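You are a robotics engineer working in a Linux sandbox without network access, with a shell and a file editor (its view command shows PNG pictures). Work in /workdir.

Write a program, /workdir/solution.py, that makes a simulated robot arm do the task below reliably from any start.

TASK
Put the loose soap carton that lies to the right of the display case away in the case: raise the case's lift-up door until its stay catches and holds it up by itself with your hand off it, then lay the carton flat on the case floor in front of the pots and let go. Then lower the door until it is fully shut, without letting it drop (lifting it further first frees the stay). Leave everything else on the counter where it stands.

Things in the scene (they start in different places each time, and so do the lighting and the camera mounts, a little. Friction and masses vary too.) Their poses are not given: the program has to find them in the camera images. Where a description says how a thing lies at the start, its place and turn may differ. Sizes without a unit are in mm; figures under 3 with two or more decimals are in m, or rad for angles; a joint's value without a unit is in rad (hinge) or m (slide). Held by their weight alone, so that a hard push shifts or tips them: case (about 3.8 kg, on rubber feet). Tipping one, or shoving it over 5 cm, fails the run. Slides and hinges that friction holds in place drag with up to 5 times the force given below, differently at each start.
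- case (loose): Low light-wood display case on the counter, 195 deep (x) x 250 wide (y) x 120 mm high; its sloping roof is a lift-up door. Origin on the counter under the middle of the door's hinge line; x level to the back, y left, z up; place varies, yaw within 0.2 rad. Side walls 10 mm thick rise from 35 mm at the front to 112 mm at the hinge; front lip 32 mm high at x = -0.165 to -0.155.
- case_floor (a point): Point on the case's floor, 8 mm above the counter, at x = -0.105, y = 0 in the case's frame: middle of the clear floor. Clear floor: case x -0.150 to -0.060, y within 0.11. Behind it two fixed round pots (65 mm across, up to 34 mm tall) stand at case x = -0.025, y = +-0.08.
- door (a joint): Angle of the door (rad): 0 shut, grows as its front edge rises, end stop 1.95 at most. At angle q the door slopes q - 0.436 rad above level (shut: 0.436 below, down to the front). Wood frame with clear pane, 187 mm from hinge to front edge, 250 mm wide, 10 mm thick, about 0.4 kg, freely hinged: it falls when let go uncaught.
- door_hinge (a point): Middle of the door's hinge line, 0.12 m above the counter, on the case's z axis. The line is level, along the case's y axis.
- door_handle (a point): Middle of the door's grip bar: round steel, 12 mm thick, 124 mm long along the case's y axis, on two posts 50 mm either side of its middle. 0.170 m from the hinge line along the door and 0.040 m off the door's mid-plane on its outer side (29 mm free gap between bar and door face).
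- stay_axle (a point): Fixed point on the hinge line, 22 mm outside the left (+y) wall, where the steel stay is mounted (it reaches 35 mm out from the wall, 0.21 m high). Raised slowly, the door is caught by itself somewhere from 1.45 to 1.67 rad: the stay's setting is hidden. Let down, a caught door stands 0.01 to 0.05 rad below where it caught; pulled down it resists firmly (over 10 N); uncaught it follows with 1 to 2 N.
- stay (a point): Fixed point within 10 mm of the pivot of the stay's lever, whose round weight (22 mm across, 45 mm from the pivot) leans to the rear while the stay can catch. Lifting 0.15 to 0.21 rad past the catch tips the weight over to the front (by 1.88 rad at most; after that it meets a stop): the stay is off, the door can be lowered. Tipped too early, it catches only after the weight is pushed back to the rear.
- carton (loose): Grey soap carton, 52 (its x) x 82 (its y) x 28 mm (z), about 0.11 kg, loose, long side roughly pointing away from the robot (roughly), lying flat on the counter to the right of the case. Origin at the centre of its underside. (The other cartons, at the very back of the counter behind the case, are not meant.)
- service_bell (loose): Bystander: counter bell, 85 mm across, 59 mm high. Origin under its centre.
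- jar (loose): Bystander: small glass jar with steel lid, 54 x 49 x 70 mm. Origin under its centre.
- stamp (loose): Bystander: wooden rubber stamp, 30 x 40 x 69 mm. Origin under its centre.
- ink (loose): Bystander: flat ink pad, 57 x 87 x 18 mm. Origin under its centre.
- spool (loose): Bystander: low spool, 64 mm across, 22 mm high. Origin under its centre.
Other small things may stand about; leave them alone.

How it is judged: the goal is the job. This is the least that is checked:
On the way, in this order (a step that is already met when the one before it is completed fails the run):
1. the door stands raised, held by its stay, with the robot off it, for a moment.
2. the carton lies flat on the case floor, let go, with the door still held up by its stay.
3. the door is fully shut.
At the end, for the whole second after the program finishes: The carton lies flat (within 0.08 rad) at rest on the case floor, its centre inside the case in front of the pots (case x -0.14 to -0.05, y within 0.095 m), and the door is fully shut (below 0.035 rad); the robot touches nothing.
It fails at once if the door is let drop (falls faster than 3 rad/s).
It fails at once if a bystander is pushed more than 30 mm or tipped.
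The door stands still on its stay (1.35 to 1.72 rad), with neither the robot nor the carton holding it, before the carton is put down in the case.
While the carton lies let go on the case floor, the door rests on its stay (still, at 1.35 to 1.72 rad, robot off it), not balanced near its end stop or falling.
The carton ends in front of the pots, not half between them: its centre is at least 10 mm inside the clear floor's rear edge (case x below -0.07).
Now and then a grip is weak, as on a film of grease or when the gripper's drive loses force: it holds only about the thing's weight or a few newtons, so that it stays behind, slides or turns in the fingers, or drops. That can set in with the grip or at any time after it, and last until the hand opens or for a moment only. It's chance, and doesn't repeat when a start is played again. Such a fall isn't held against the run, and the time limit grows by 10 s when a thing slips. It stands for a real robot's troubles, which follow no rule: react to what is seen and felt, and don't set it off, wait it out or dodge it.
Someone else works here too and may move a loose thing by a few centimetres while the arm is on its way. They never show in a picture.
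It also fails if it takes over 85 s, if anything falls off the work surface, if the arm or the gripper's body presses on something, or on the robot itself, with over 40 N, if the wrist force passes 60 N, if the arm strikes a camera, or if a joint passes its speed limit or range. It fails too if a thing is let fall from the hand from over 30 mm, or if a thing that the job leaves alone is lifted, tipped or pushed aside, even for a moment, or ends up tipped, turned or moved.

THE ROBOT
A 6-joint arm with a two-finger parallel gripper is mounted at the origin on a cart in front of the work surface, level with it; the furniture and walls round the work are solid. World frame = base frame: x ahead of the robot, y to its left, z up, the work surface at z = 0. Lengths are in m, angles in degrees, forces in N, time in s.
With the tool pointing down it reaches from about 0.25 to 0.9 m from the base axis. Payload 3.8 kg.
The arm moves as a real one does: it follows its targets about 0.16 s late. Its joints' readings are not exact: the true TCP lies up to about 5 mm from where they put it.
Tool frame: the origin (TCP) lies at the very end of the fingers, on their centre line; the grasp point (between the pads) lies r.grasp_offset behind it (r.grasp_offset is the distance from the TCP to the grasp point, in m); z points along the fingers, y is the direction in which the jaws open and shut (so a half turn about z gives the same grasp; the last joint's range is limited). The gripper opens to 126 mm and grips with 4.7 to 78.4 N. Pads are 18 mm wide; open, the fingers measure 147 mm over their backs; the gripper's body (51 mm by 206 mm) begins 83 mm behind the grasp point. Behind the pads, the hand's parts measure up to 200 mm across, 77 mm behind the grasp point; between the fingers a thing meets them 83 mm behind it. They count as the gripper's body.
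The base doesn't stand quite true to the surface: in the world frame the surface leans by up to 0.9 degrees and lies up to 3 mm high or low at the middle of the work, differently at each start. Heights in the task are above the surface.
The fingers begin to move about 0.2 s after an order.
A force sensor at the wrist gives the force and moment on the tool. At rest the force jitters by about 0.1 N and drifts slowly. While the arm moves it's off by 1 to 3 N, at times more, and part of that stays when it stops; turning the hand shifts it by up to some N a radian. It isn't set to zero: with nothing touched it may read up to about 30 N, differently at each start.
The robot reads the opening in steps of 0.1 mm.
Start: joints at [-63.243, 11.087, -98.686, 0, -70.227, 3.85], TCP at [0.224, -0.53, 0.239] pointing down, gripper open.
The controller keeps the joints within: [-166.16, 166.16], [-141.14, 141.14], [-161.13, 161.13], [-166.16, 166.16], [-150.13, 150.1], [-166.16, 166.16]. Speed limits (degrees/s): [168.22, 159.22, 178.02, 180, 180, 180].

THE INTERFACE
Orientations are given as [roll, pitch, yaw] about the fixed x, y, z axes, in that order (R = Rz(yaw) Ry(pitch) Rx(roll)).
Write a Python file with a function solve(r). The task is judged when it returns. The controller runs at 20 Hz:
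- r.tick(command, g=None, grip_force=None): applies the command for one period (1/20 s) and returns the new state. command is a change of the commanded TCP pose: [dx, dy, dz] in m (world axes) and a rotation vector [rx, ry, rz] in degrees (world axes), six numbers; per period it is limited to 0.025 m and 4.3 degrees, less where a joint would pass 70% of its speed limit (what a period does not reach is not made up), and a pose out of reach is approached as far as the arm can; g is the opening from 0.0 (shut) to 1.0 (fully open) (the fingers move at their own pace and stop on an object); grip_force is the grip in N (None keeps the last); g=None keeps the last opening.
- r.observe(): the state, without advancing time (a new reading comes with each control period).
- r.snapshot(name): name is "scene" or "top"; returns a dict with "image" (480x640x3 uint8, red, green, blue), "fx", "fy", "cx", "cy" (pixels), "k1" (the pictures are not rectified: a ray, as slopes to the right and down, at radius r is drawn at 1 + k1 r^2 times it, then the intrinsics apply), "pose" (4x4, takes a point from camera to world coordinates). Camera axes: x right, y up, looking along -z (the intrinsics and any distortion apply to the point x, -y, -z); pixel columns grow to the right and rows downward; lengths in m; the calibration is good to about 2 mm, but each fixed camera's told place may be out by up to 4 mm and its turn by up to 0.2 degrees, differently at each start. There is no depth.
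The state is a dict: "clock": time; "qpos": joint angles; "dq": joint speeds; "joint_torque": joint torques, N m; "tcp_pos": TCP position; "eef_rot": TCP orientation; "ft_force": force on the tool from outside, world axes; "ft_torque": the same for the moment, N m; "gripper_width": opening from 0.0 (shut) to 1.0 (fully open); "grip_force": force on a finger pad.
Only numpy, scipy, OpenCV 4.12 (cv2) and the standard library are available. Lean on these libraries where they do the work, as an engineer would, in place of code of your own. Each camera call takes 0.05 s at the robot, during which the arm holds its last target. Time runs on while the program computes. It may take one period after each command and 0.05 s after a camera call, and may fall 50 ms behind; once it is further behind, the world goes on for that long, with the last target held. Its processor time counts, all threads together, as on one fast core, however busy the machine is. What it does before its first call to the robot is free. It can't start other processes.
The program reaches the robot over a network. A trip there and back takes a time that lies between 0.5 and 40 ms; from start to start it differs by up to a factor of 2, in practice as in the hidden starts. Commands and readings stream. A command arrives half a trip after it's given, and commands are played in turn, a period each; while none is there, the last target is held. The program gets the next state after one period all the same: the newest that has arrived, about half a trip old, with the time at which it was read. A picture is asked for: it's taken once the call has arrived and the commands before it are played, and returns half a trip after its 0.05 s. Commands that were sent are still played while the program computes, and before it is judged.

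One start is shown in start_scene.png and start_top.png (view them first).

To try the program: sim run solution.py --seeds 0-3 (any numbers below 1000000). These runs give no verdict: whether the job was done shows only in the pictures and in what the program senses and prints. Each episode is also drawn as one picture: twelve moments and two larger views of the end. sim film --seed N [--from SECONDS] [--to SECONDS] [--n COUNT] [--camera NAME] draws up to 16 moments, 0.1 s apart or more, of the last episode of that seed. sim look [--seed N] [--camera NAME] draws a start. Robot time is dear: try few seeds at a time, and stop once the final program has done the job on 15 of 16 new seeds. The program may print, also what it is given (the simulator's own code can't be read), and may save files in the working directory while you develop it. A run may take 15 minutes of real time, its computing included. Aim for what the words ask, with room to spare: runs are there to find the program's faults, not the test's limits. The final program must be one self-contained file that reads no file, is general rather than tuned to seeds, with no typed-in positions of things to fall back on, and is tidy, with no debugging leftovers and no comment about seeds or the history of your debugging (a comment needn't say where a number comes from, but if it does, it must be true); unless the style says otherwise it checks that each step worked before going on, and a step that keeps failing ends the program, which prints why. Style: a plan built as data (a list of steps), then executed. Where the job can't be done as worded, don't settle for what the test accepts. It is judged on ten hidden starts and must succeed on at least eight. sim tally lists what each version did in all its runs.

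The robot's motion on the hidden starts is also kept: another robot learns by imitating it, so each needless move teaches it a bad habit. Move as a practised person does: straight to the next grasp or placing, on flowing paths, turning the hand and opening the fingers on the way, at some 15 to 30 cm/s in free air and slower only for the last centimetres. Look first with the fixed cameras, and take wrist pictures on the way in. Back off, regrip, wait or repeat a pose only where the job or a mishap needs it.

View /workdir/start_scene.png

View /workdir/start_top.png

```bash
cd /workdir; ls -la; sim --help; sim run --help; sim film --help; sim look --help; nproc; python3 -V
```

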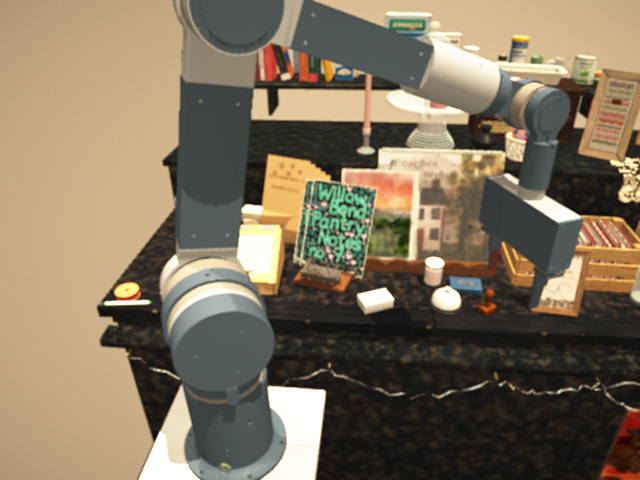

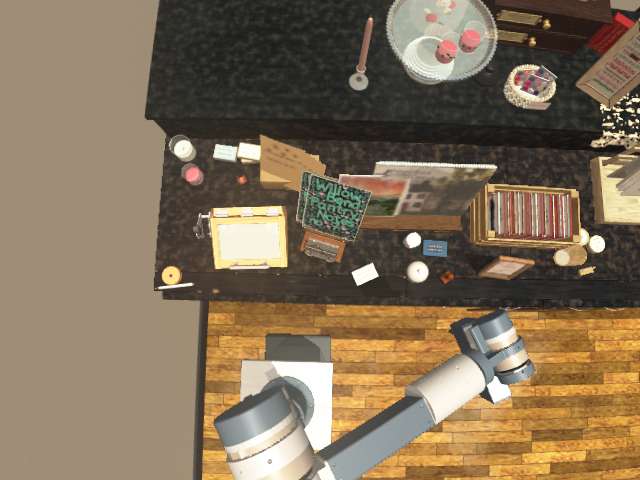

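```text
total 884
drwxr-xr-x  3 agent agent   4096 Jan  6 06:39 .
drwxr-xr-x 23 root  root    4096 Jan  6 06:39 ..
drwxr-xr-x  2 agent agent   4096 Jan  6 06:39 pics
-rw-r--r--  1 agent agent 431770 Jan  1  1970 start_scene.png
-rw-r--r--  1 agent agent 456003 Jan  1  1970 start_top.png
usage: sim [-h] {run,look,film,tally} ...

positional arguments:
  {run,look,film,tally}

options:
  -h, --help            show this help message and exit
usage: sim run [-h] [--seeds SEEDS] [--film] program

positional arguments:
  program

options:
  -h, --help     show this help message and exit
  --seeds SEEDS
  --film
usage: sim film [-h] [--seed SEED] [--from START] [--to STOP] [--n N]
                [--camera CAMERA]

options:
  -h, --help       show this help message and exit
  --seed SEED
  --from START
  --to STOP
  --n N
  --camera CAMERA
usage: sim look [-h] [--seed SEED] [--camera CAMERA]

options:
  -h, --help       show this help message and exit
  --seed SEED
  --camera CAMERA
4
Python 3.13.15
```

```bash
cd /workdir; ls pics; for s in 1 2 3; do sim look --seed $s; done; sim look --seed 1 --camera foo; sim tally; ls pics; python3 -c "import matplotlib; print(matplotlib.__version__)"; pip list 2>/dev/null
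```

```text
picture: /workdir/pics/look_1.png
picture: /workdir/pics/look_2.png
picture: /workdir/pics/look_3.png
no runs yet
look_1.png
look_2.png
look_3.png
refused: cameras: scene, top
Traceback (most recent call last):
  File "<string>", line 1, in <module>
    import matplotlib; print(matplotlib.__version__)
    ^^^^^^^^^^^^^^^^^
ModuleNotFoundError: No module named 'matplotlib'
```

View /workdir/pics/look_1.png

View /workdir/pics/look_2.png

View /workdir/pics/look_3.png

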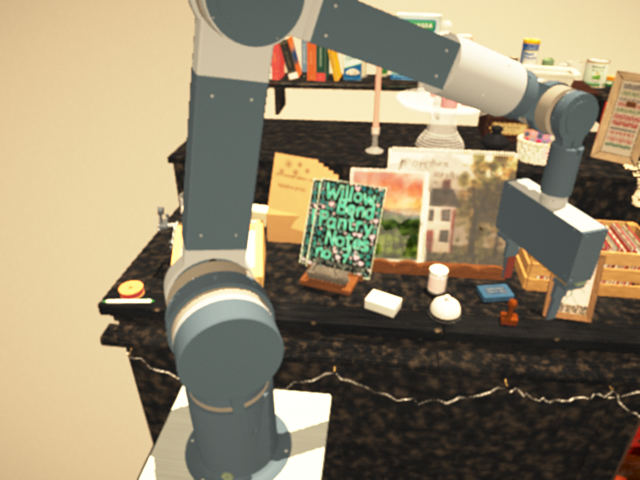

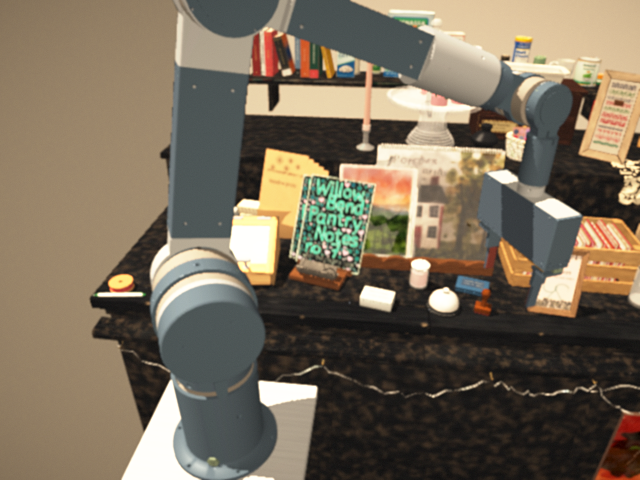

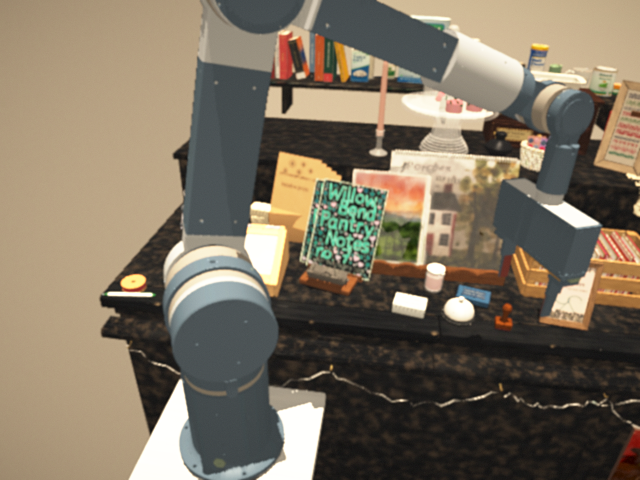

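```bash
cd /workdir; mkdir -p data; cat > grab.py <<'E'
import pickle, numpy as np, time, os
def solve(r):
    s=r.observe()
    d={n:r.snapshot(n) for n in("top","scene")}
    d['top2']=r.snapshot("top")
    d['s']=s
    k=len(os.listdir('/workdir/data'))
    pickle.dump(d,open('/workdir/data/g%02d_%d.pkl'%(k,os.getpid()),'wb'))
    np.set_printoptions(precision=4,suppress=True)
    print(k,r.grasp_offset,[a for a in dir(r) if a[0]!='_'])
    print(s)
    for n in("top","scene"): print({k:v for k,v in d[n].items() if k!='image'})
E
time sim run grab.py --seeds 0-1; ls data
```

```text
seed 0: ran (1.52 s)
  peaks (forces smoothed over 0.04 s; joint_speed as a share of its limit): {'wrist_N': 0.03, 'joint_speed': 0.0}
  printed:
    1 0.0115 ['IKError', 'grasp_offset', 'observe', 'snapshot', 'tick']
    {'clock': 0.0, 'qpos': array([-63.2431,  11.1271, -98.7677,   0.0044, -70.2275,   3.8497]), 'dq': array([ 0.0317, -0.023 , -0.0679, -0.0514, -0.1022,  0.0147]), 'joint_torque': array([ -0.1392, -50.1092,  23.5002,  -0.9341,   0.0005,   0.0189]), 'tcp_pos': array([ 0.2235, -0.5289,  0.2374]), 'eef_rot': array([179.996 ,   0.1223, -67.0943]), 'ft_force': array([ 2.2963,  4.3919, -7.355 ]), 'ft_torque': array([ 0.1398, -0.0095,  0.0394]), 'grip_force': 0.0, 'gripper_width': 0.9995244134432466}
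    {'fx': 406.22267857685284, 'fy': 406.22267857685284, 'cx': 318.54522725192453, 'cy': 242.415057279839, 'k1': -0.09091818009875316, 'pose': array([[ 0.004 ,  0.9889, -0.1486,  0.3681],
           [-1.    ,  0.0031, -0.0066, -0.0917],
           [-0.006 ,  0.1486,  0.9889,  1.4181],
           [ 0.    ,  0.    ,  0.    ,  1.    ]])}
    {'fx': 488.40244394821315, 'fy': 488.40244394821315, 'cx': 318.65485458019003, 'cy': 244.85776902002033, 'k1': -0.06784697006731102, 'pose': array([[ 0.0954,  0.5082, -0.8559, -0.5817],
           [-0.9948,  0.0185, -0.0999, -0.246 ],
           [-0.0349,  0.861 ,  0.5074,  0.7769],
           [ 0.    ,  0.    ,  0.    ,  1.    ]])}
seed 1: ran (1.5 s)
  peaks (forces smoothed over 0.04 s; joint_speed as a share of its limit): {'wrist_N': 0.02, 'joint_speed': 0.0}
  printed:
    0 0.0115 ['IKError', 'grasp_offset', 'observe', 'snapshot', 'tick']
    {'clock': 0.0, 'qpos': array([-63.2435,  11.1274, -98.768 ,   0.004 , -70.2274,   3.8504]), 'dq': array([-0.003 ,  0.0263, -0.1115, -0.0022,  0.1965,  0.0711]), 'joint_torque': array([  0.4128, -50.3401,  23.4924,  -0.8844,   0.0399,   0.0439]), 'tcp_pos': array([ 0.2235, -0.5289,  0.2374]), 'eef_rot': array([179.9955,   0.1227, -67.0952]), 'ft_force': array([ 0.648 , -4.2024, -1.897 ]), 'ft_torque': array([0.0235, 0.0096, 0.008 ]), 'grip_force': 0.0, 'gripper_width': 0.9995244134432466}
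    {'fx': 406.22267857685284, 'fy': 406.22267857685284, 'cx': 318.54522725192453, 'cy': 242.415057279839, 'k1': -0.09091818009875316, 'pose': array([[-0.0192,  0.9935, -0.112 ,  0.3876],
           [-0.9998, -0.0183,  0.0088, -0.0901],
           [ 0.0067,  0.1121,  0.9937,  1.4144],
           [ 0.    ,  0.    ,  0.    ,  1.    ]])}
    {'fx': 488.40244394821315, 'fy': 488.40244394821315, 'cx': 318.65485458019003, 'cy': 244.85776902002033, 'k1': -0.06784697006731102, 'pose': array([[ 0.1171,  0.5117, -0.8511, -0.5568],
           [-0.9931,  0.0562, -0.1029, -0.221 ],
           [-0.0048,  0.8573,  0.5148,  0.7935],
           [ 0.    ,  0.    ,  0.    ,  1.    ]])}
2 run
g00_944.pkl
g01_942.pkl

real	0m10.476s
user	0m0.042s
sys	0m0.009s
```

```bash
cd /workdir; rm data/*; cat > grab.py <<'E'
import pickle, numpy as np, time, os
def solve(r):
    s=r.observe()
    d={n:r.snapshot(n) for n in("top","scene")}
    d['s']=s
    k="%.4f"%abs(d['top']['pose'][0,3]*d['top']['pose'][1,3]*1000)
    pickle.dump(d,open('/workdir/data/g%s.pkl'%k,'wb'))
    print("KEY",k)
E
sim run grab.py --seeds 0-15 > o.txt; python3 - <<'E'
import re,os
t=open('o.txt').read()
for s,k in re.findall(r'seed (\d+):.*?KEY (\S+)',t,re.S): os.rename(f'data/g{k}.pkl',f'data/s{s}.pkl')
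E
ls data; cat > v.py <<'E'
import pickle,cv2,numpy as np
T=[]
for s in range(16):
    d=pickle.load(open(f'data/s{s}.pkl','rb'))
    T.append(cv2.resize(d['top']['image'][150:320,150:470,::-1],None,fx=2.5,fy=2.5,interpolation=cv2.INTER_CUBIC))
for k in range(2):
    cv2.imwrite(f'pics/m{k}.png',np.vstack([np.hstack(T[8*k+i*2:8*k+i*2+2]) for i in range(4)]))
E
python3 v.py
```

View /workdir/pics/m0.png

View /workdir/pics/m1.png

```text
s0.pkl
s1.pkl
s10.pkl
s11.pkl
s12.pkl
s13.pkl
s14.pkl
s15.pkl
s2.pkl
s3.pkl
s4.pkl
s5.pkl
s6.pkl
s7.pkl
s8.pkl
s9.pkl
```

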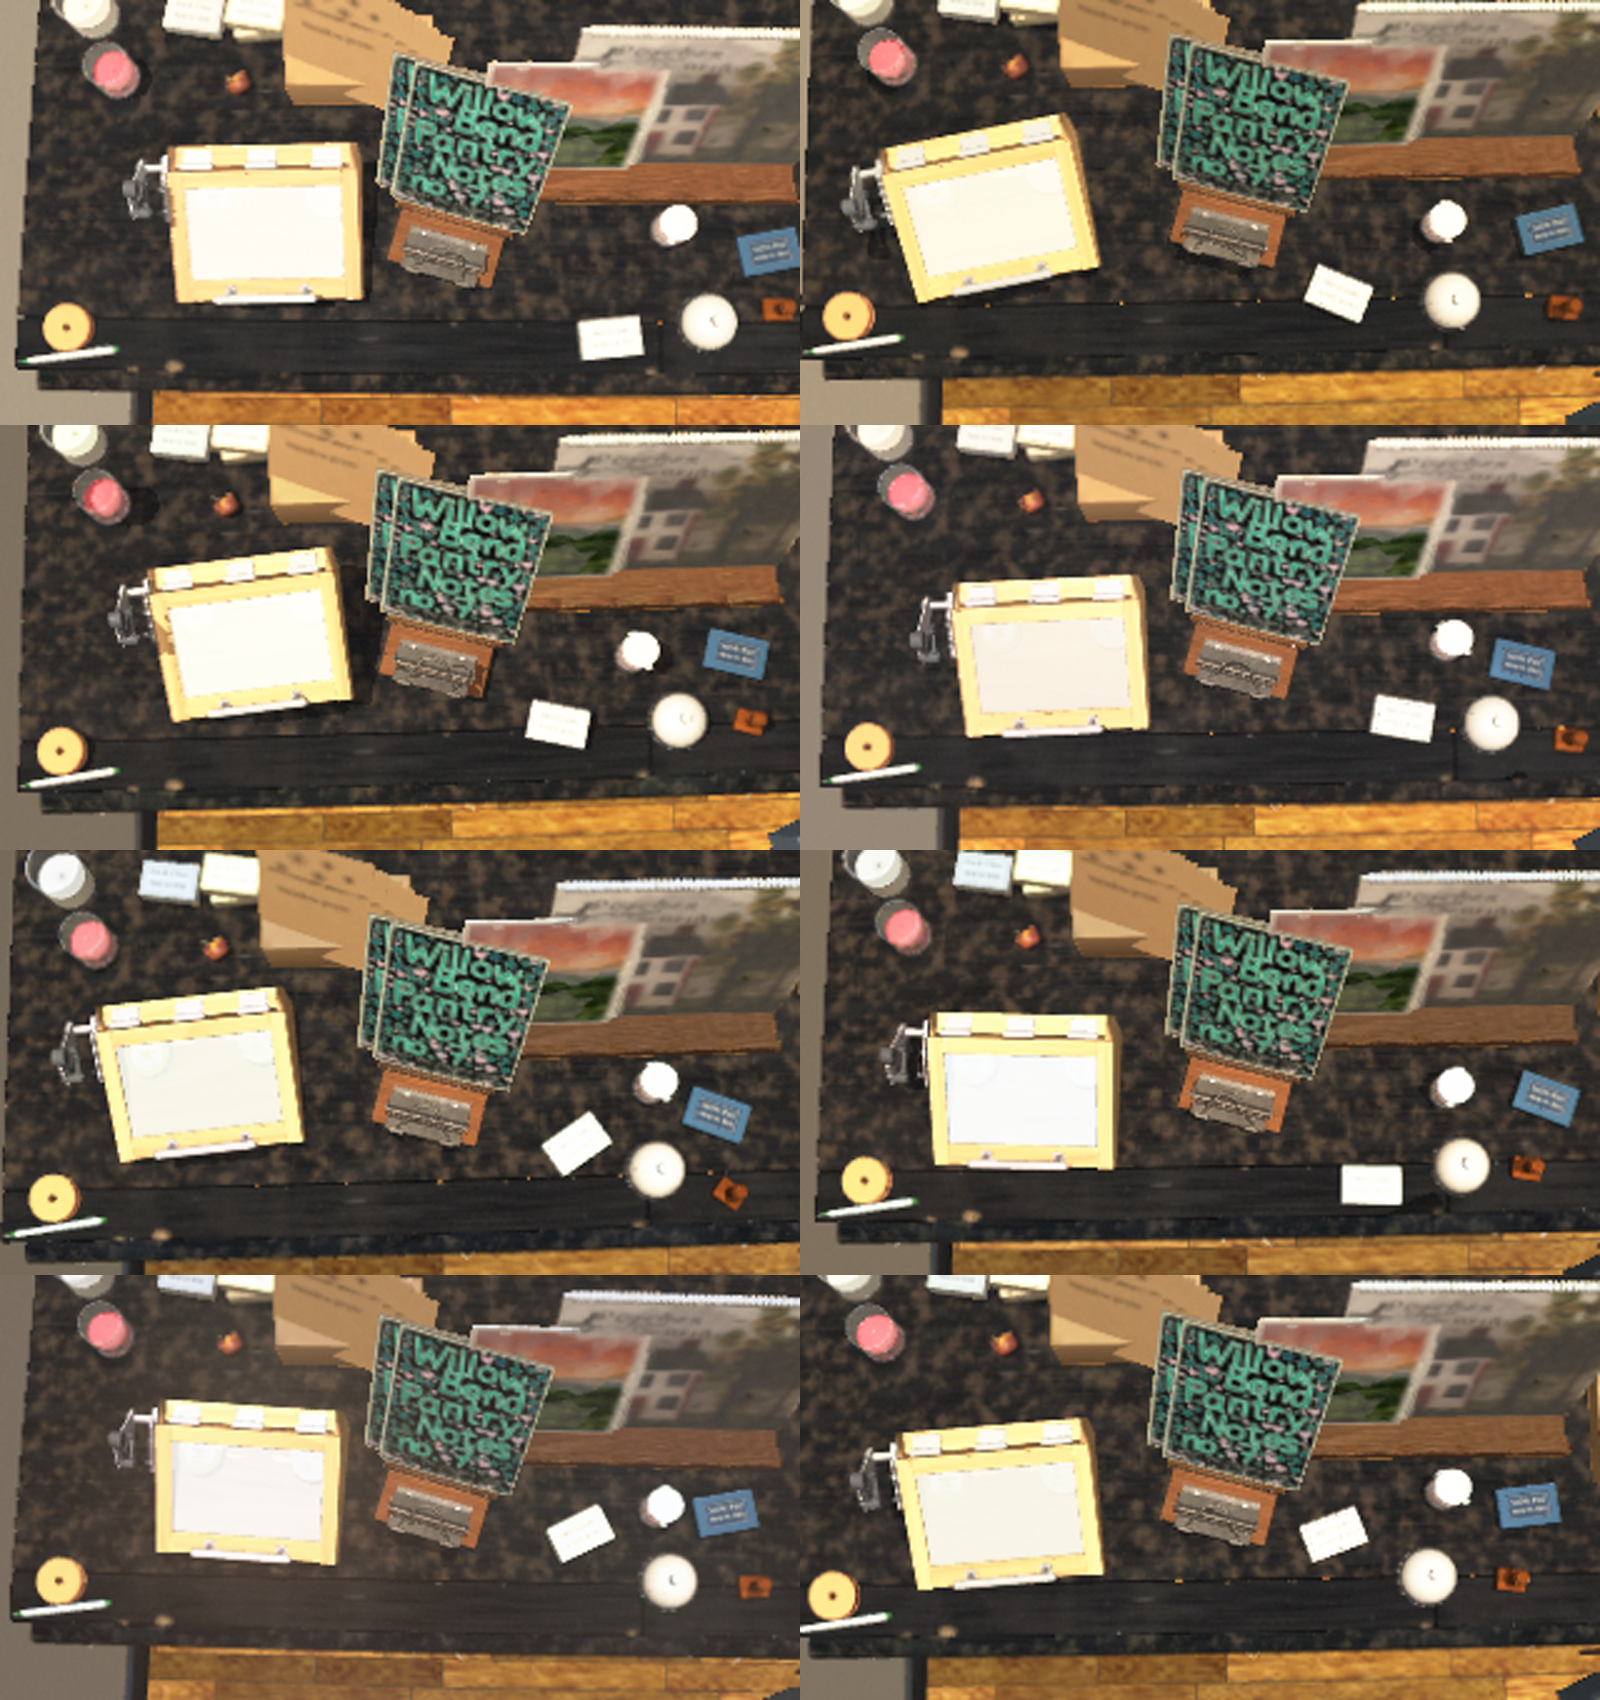

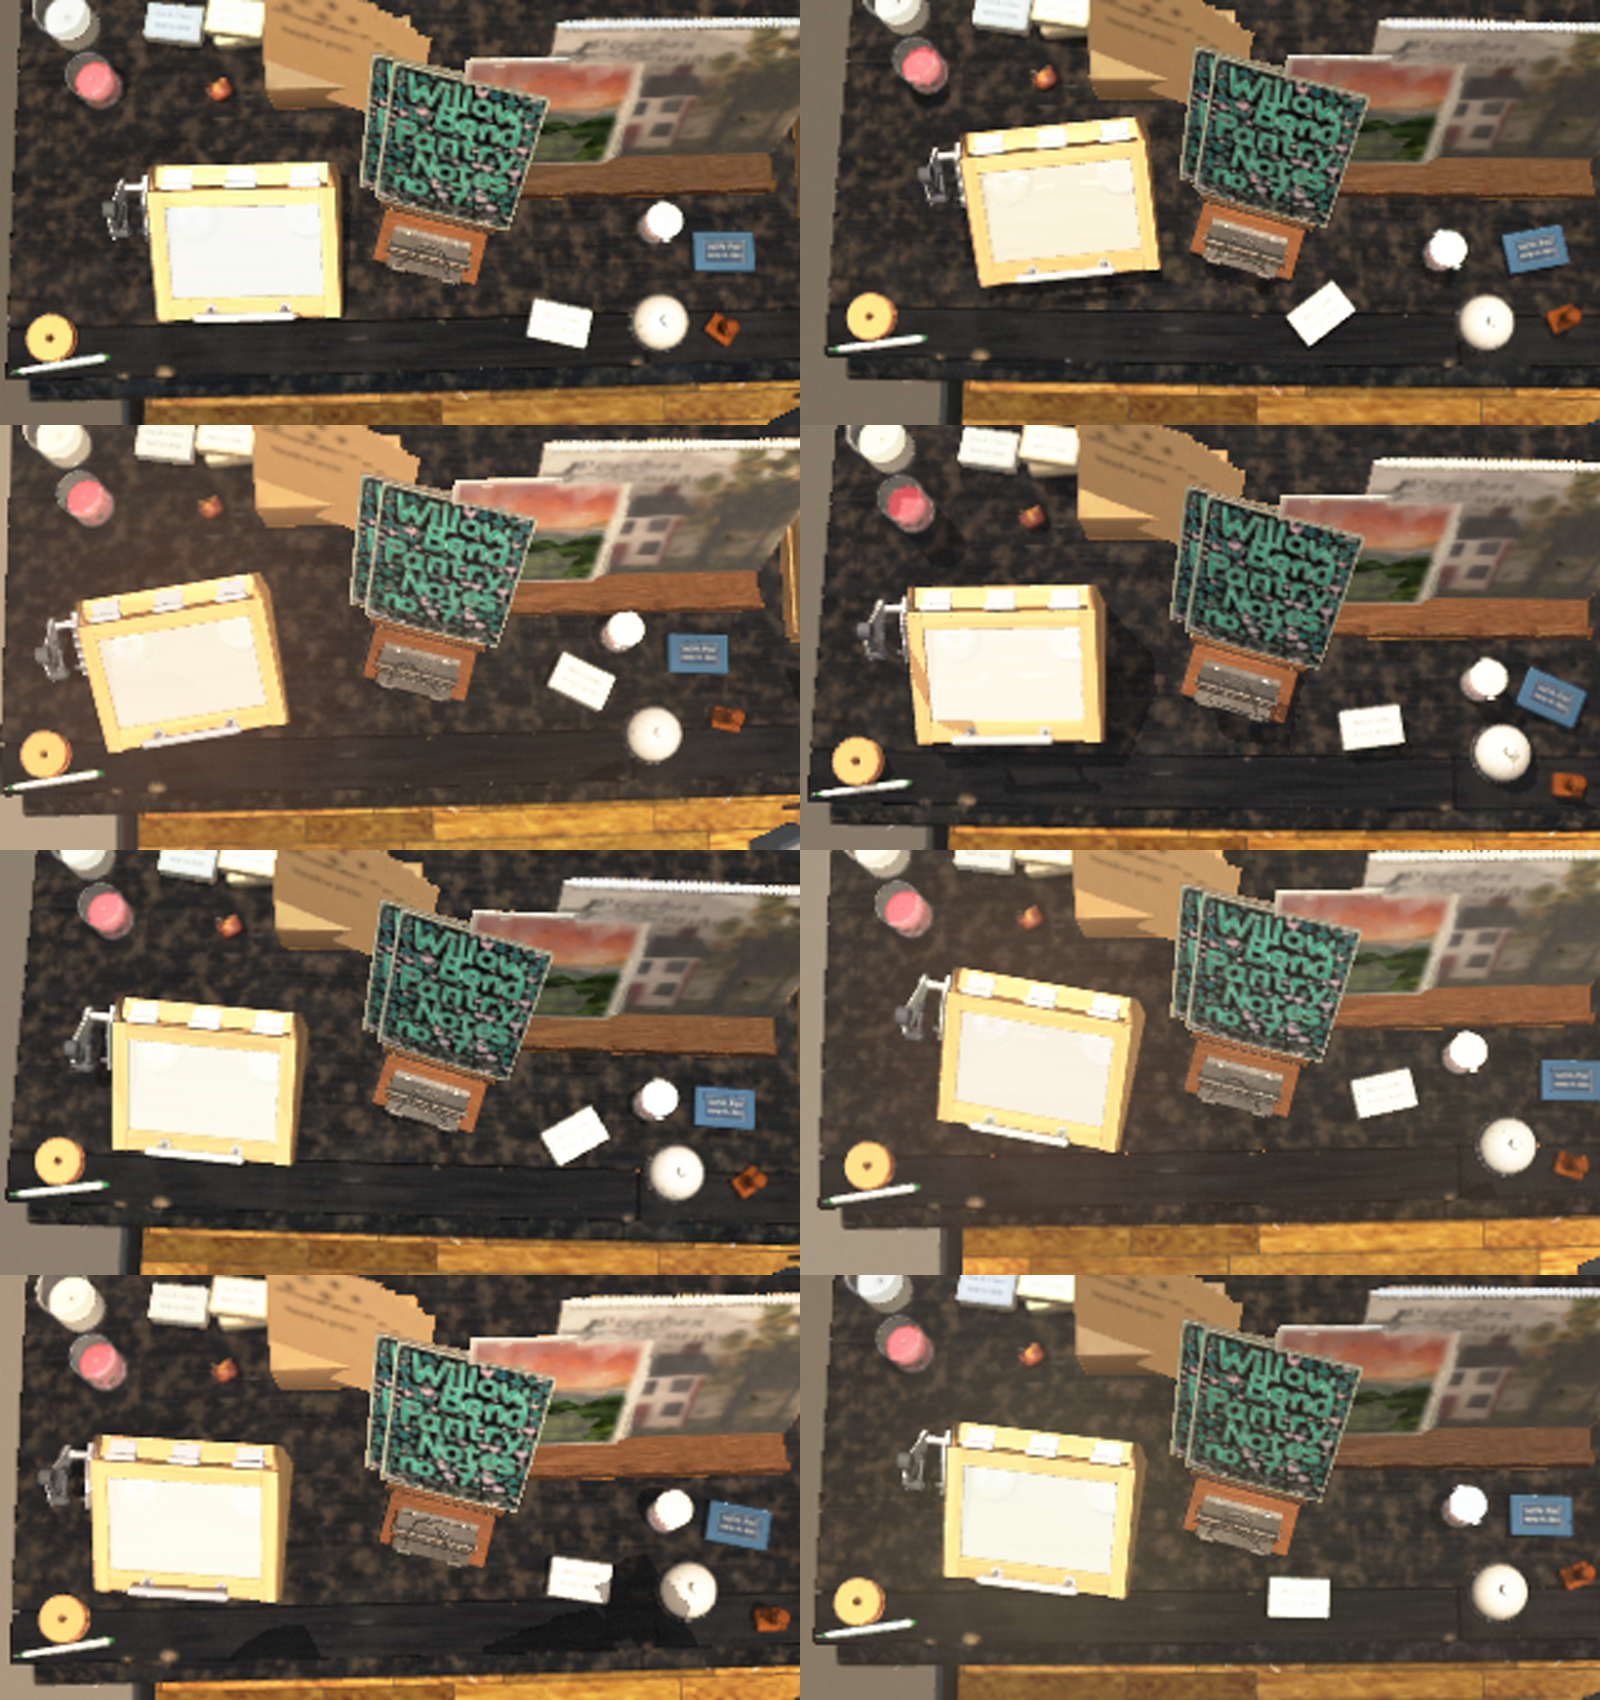

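```bash
cd /workdir; cat > v.py <<'E'
import pickle,cv2,numpy as np
def proj(c,P):
    T=c['pose'];p=(P-T[:3,3])@T[:3,:3]
    x=p[...,0]/-p[...,2];y=p[...,1]/p[...,2]
    f=1+c['k1']*(x*x+y*y)
    return np.stack([c['fx']*x*f+c['cx'],c['fy']*y*f+c['cy']],-1)
d=pickle.load(open('data/s5.pkl','rb'))
c=d['top']
xs=np.arange(.95,.2,-.001);ys=np.arange(.5,-.8,-.001)
P=np.stack(np.broadcast_arrays(xs[:,None],ys[None,:],0.02),-1)
uv=proj(c,P).astype('f4')
im=cv2.remap(c['image'],uv[...,0],uv[...,1],cv2.INTER_CUBIC)[...,::-1].copy()
for x in np.arange(.3,.95,.1):
    i=int((.95-x)*1000);cv2.line(im,(0,i),(1300,i),(0,255,255),1);cv2.putText(im,'%.1f'%x,(0,i),0,.5,(0,255,255))
for y in np.arange(-.7,.5,.1):
    i=int((.5-y)*1000);cv2.line(im,(i,0),(i,750),(0,255,255),1);cv2.putText(im,'%.1f'%y,(i,740),0,.5,(0,255,255))
cv2.imwrite('pics/o.png',im)
a=cv2.resize(c['image'][200:290,175:295,::-1],None,fx=8,fy=8,interpolation=cv2.INTER_CUBIC)
b=cv2.resize(d['scene']['image'][130:340,130:410,::-1],(960,720),interpolation=cv2.INTER_CUBIC)
cv2.imwrite('pics/z.png',np.hstack([a,b]))
E
python3 v.py
```

View /workdir/pics/o.png

View /workdir/pics/z.png

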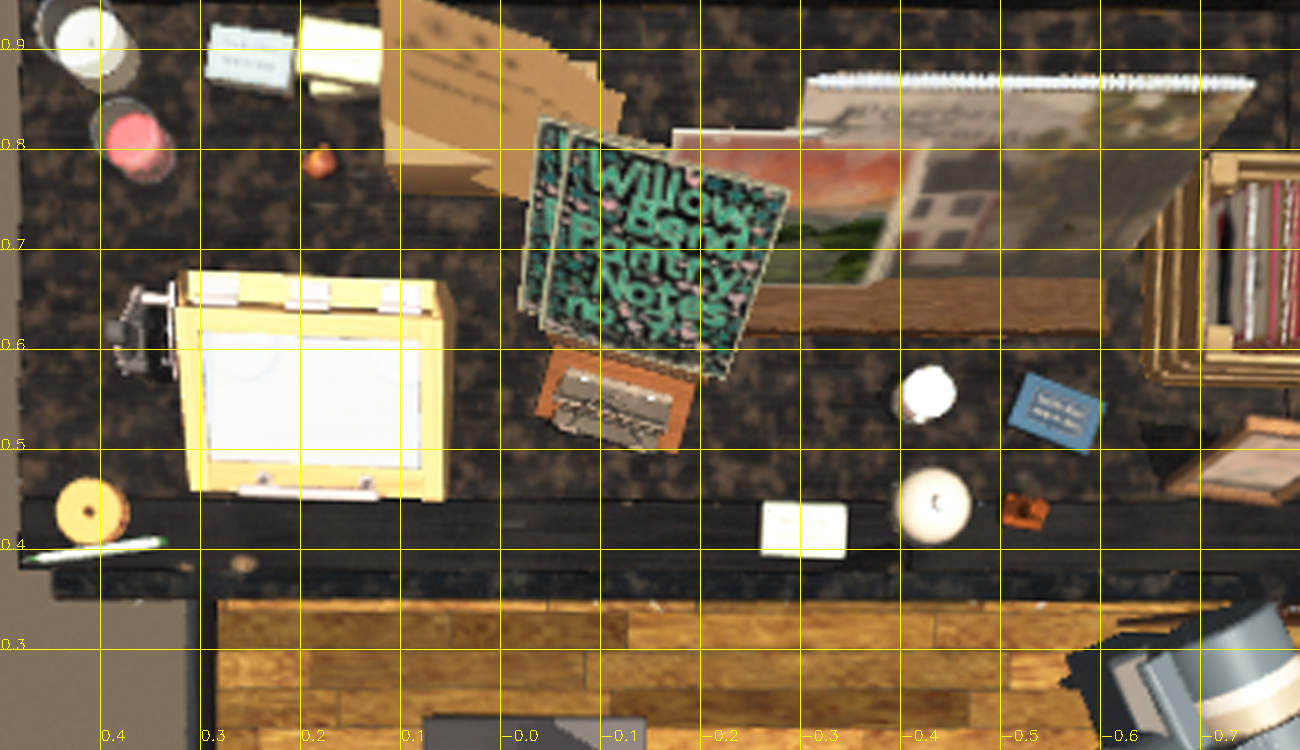

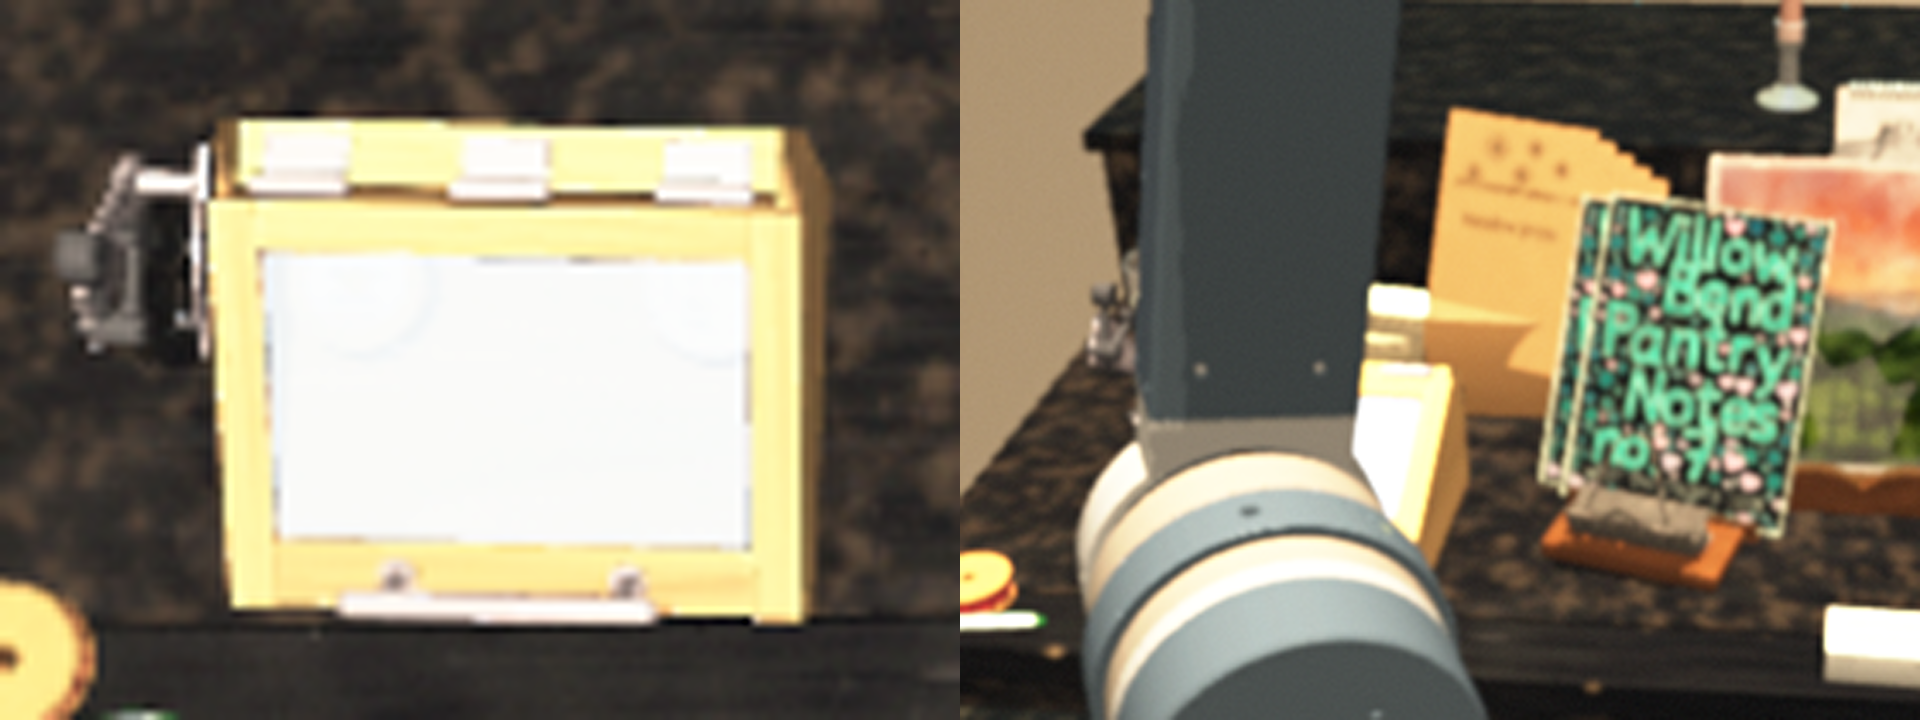

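```bash
cd /workdir; cat > p0.py <<'E'
import pickle,cv2,numpy as np
from scipy.optimize import minimize
from scipy.ndimage import map_coordinates
from v import proj
def door(q,l,y,h):
    s=q-.436
    l,y,h=np.broadcast_arrays(l,y,h)
    return np.stack([-l*np.cos(s)+h*np.sin(s),y,.12+l*np.sin(s)+h*np.cos(s)],-1)
def W(p,P):
    c,s=np.cos(p[2]),np.sin(p[2])
    return P@np.array([[c,s,0],[-s,c,0],[0,0,1]])+[p[0],p[1],0]
def ortho(c,P):
    uv=proj(c,P).astype('f4');return cv2.remap(c['image'],uv[...,0],uv[...,1],cv2.INTER_CUBIC)
if __name__=='__main__':
  acc=[]
  for s in range(16):
    c=pickle.load(open(f'data/s{s}.pkl','rb'))['top']
    xs=np.arange(.75,.35,-.002);ys=np.arange(.45,-.05,-.002)
    im=ortho(c,np.stack(np.broadcast_arrays(xs[:,None],ys[None,:],0.08),-1))
    m=cv2.morphologyEx((im[...,1]>170).astype('u1'),cv2.MORPH_OPEN,np.ones((9,9)))
    k=max(cv2.findContours(m,0,1)[0],key=cv2.contourArea)
    (u,v),(a,b),an=cv2.minAreaRect(k)
    yaw=-np.radians((an+45)%90-45)
    p=np.array([.75-v*.002+.07,.45-u*.002,yaw])
    L=np.linspace(.02,.18,30);Y=np.r_[np.linspace(.075,.12,10),-np.linspace(.075,.12,10)];Y2=np.linspace(-.11,.11,20)
    def pts(e): return np.vstack([door(0,L,.125+e,.005),door(0,L,-.125-e,.005),door(0,.187+e,Y,.005),np.c_[Y2*0+.03+e,Y2,Y2*0+.112]])
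    A,B=pts(-.003),pts(.003);G=c['image'][...,1].astype('f4')
    f=lambda p:-(map_coordinates(G,proj(c,W(p,A)).T[::-1],order=1)-map_coordinates(G,proj(c,W(p,B)).T[::-1],order=1)).mean()
    r=minimize(f,p,method='Nelder-Mead',options=dict(initial_simplex=p+np.r_[np.zeros((1,3)),np.diag([.006,.006,.03])],xatol=1e-4))
    print(s,p.round(3),r.x.round(4),r.fun)
    l=np.arange(-.06,.22,.00025*2);y=np.arange(.19,-.16,-.0005)
    acc.append(ortho(c,W(r.x,door(0,l[:,None],y[None],.005))).astype('f4'))
  a=np.mean(acc,0);cv2.imwrite('pics/avg.png',a[...,::-1])
  for nm,ax,pr in(('l',l,a[:,160:200].mean(1)),('lmid',l,a[:,360:400].mean(1)),('y',y,a[280:400].mean(0))):
    for ch in(1,2):
      g=np.gradient(pr[:,ch]);from scipy.signal import find_peaks
      i=find_peaks(abs(g),height=2,distance=8)[0];print(nm,ch,[(round(float(ax[k]),4),round(float(g[k]),1)) for k in i])
E
python3 p0.py
```

View /workdir/pics/avg.png

```text
0 [0.651 0.131 0.026] [0.6514 0.1286 0.0232] -128.73797607421875
1 [0.646 0.212 0.18 ] [0.6448 0.2194 0.1779] -142.7258758544922
2 [0.644 0.14  0.097] [0.6464 0.142  0.0902] -70.63648986816406
3 [0.623 0.141 0.033] [0.6235 0.1395 0.035 ] -140.03158569335938
4 [0.666 0.196 0.083] [0.6652 0.1971 0.0824] -158.46083068847656
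5 [ 0.625  0.179 -0.017] [ 0.6244  0.1701 -0.046 ] -158.64842224121094
6 [ 0.65   0.139 -0.   ] [ 0.6481  0.1307 -0.0524] -137.7100830078125
7 [0.624 0.18  0.086] [0.6242 0.1799 0.0733] -156.28884887695312
8 [ 0.626  0.138 -0.   ] [ 0.6258  0.1341 -0.0045] -153.3373565673828
9 [0.672 0.145 0.111] [0.6704 0.1495 0.1064] -141.82284545898438
10 [0.627 0.215 0.153] [0.625  0.2205 0.1371] -115.2889175415039
11 [0.629 0.199 0.026] [0.6284 0.1983 0.025 ] -125.63690185546875
12 [ 0.623  0.2   -0.021] [ 0.621   0.1906 -0.0638] -143.03456115722656
13 [ 0.648  0.166 -0.197] [ 0.6472  0.1476 -0.2015] -117.64373016357422
14 [ 0.636  0.232 -0.087] [ 0.6328  0.2186 -0.0846] -128.28131103515625
15 [ 0.626  0.16  -0.079] [ 0.6233  0.146  -0.1328] -121.2280044555664
l 1 [(-0.0285, 22.5), (0.002, -11.1), (0.0065, 12.9), (0.0305, 2.0), (0.186, -18.6)]
l 2 [(-0.0285, 14.6), (-0.023, 2.7), (-0.0045, 3.7), (0.0025, -12.2), (0.007, 7.1), (0.029, 4.8), (0.154, -4.4), (0.186, -11.0)]
lmid 1 [(-0.0285, 23.8), (-0.0035, 2.4), (0.0025, -14.9), (0.0065, 14.5), (0.0265, -2.8), (0.0305, 4.2), (0.153, -2.1), (0.174, -2.7), (0.18, 3.8), (0.19, -17.2)]
lmid 2 [(-0.028, 15.7), (-0.0235, 6.2), (-0.0075, -2.5), (-0.003, 3.2), (0.0025, -17.2), (0.007, 9.1), (0.029, 8.3), (0.154, -7.6), (0.179, 7.7), (0.19, -16.4)]
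y 1 [(0.125, 19.2), (0.105, -3.0), (0.1005, 4.3), (-0.1005, -2.2), (-0.1245, -15.7), (-0.1305, -3.8)]
y 2 [(0.125, 11.8), (0.1015, 8.8), (-0.1025, -7.1), (-0.124, -11.0)]
[ WARN:0@2.916] global loadsave.cpp:1063 imwrite_ Unsupported depth image for selected encoder is fallbacked to CV_8U.
```

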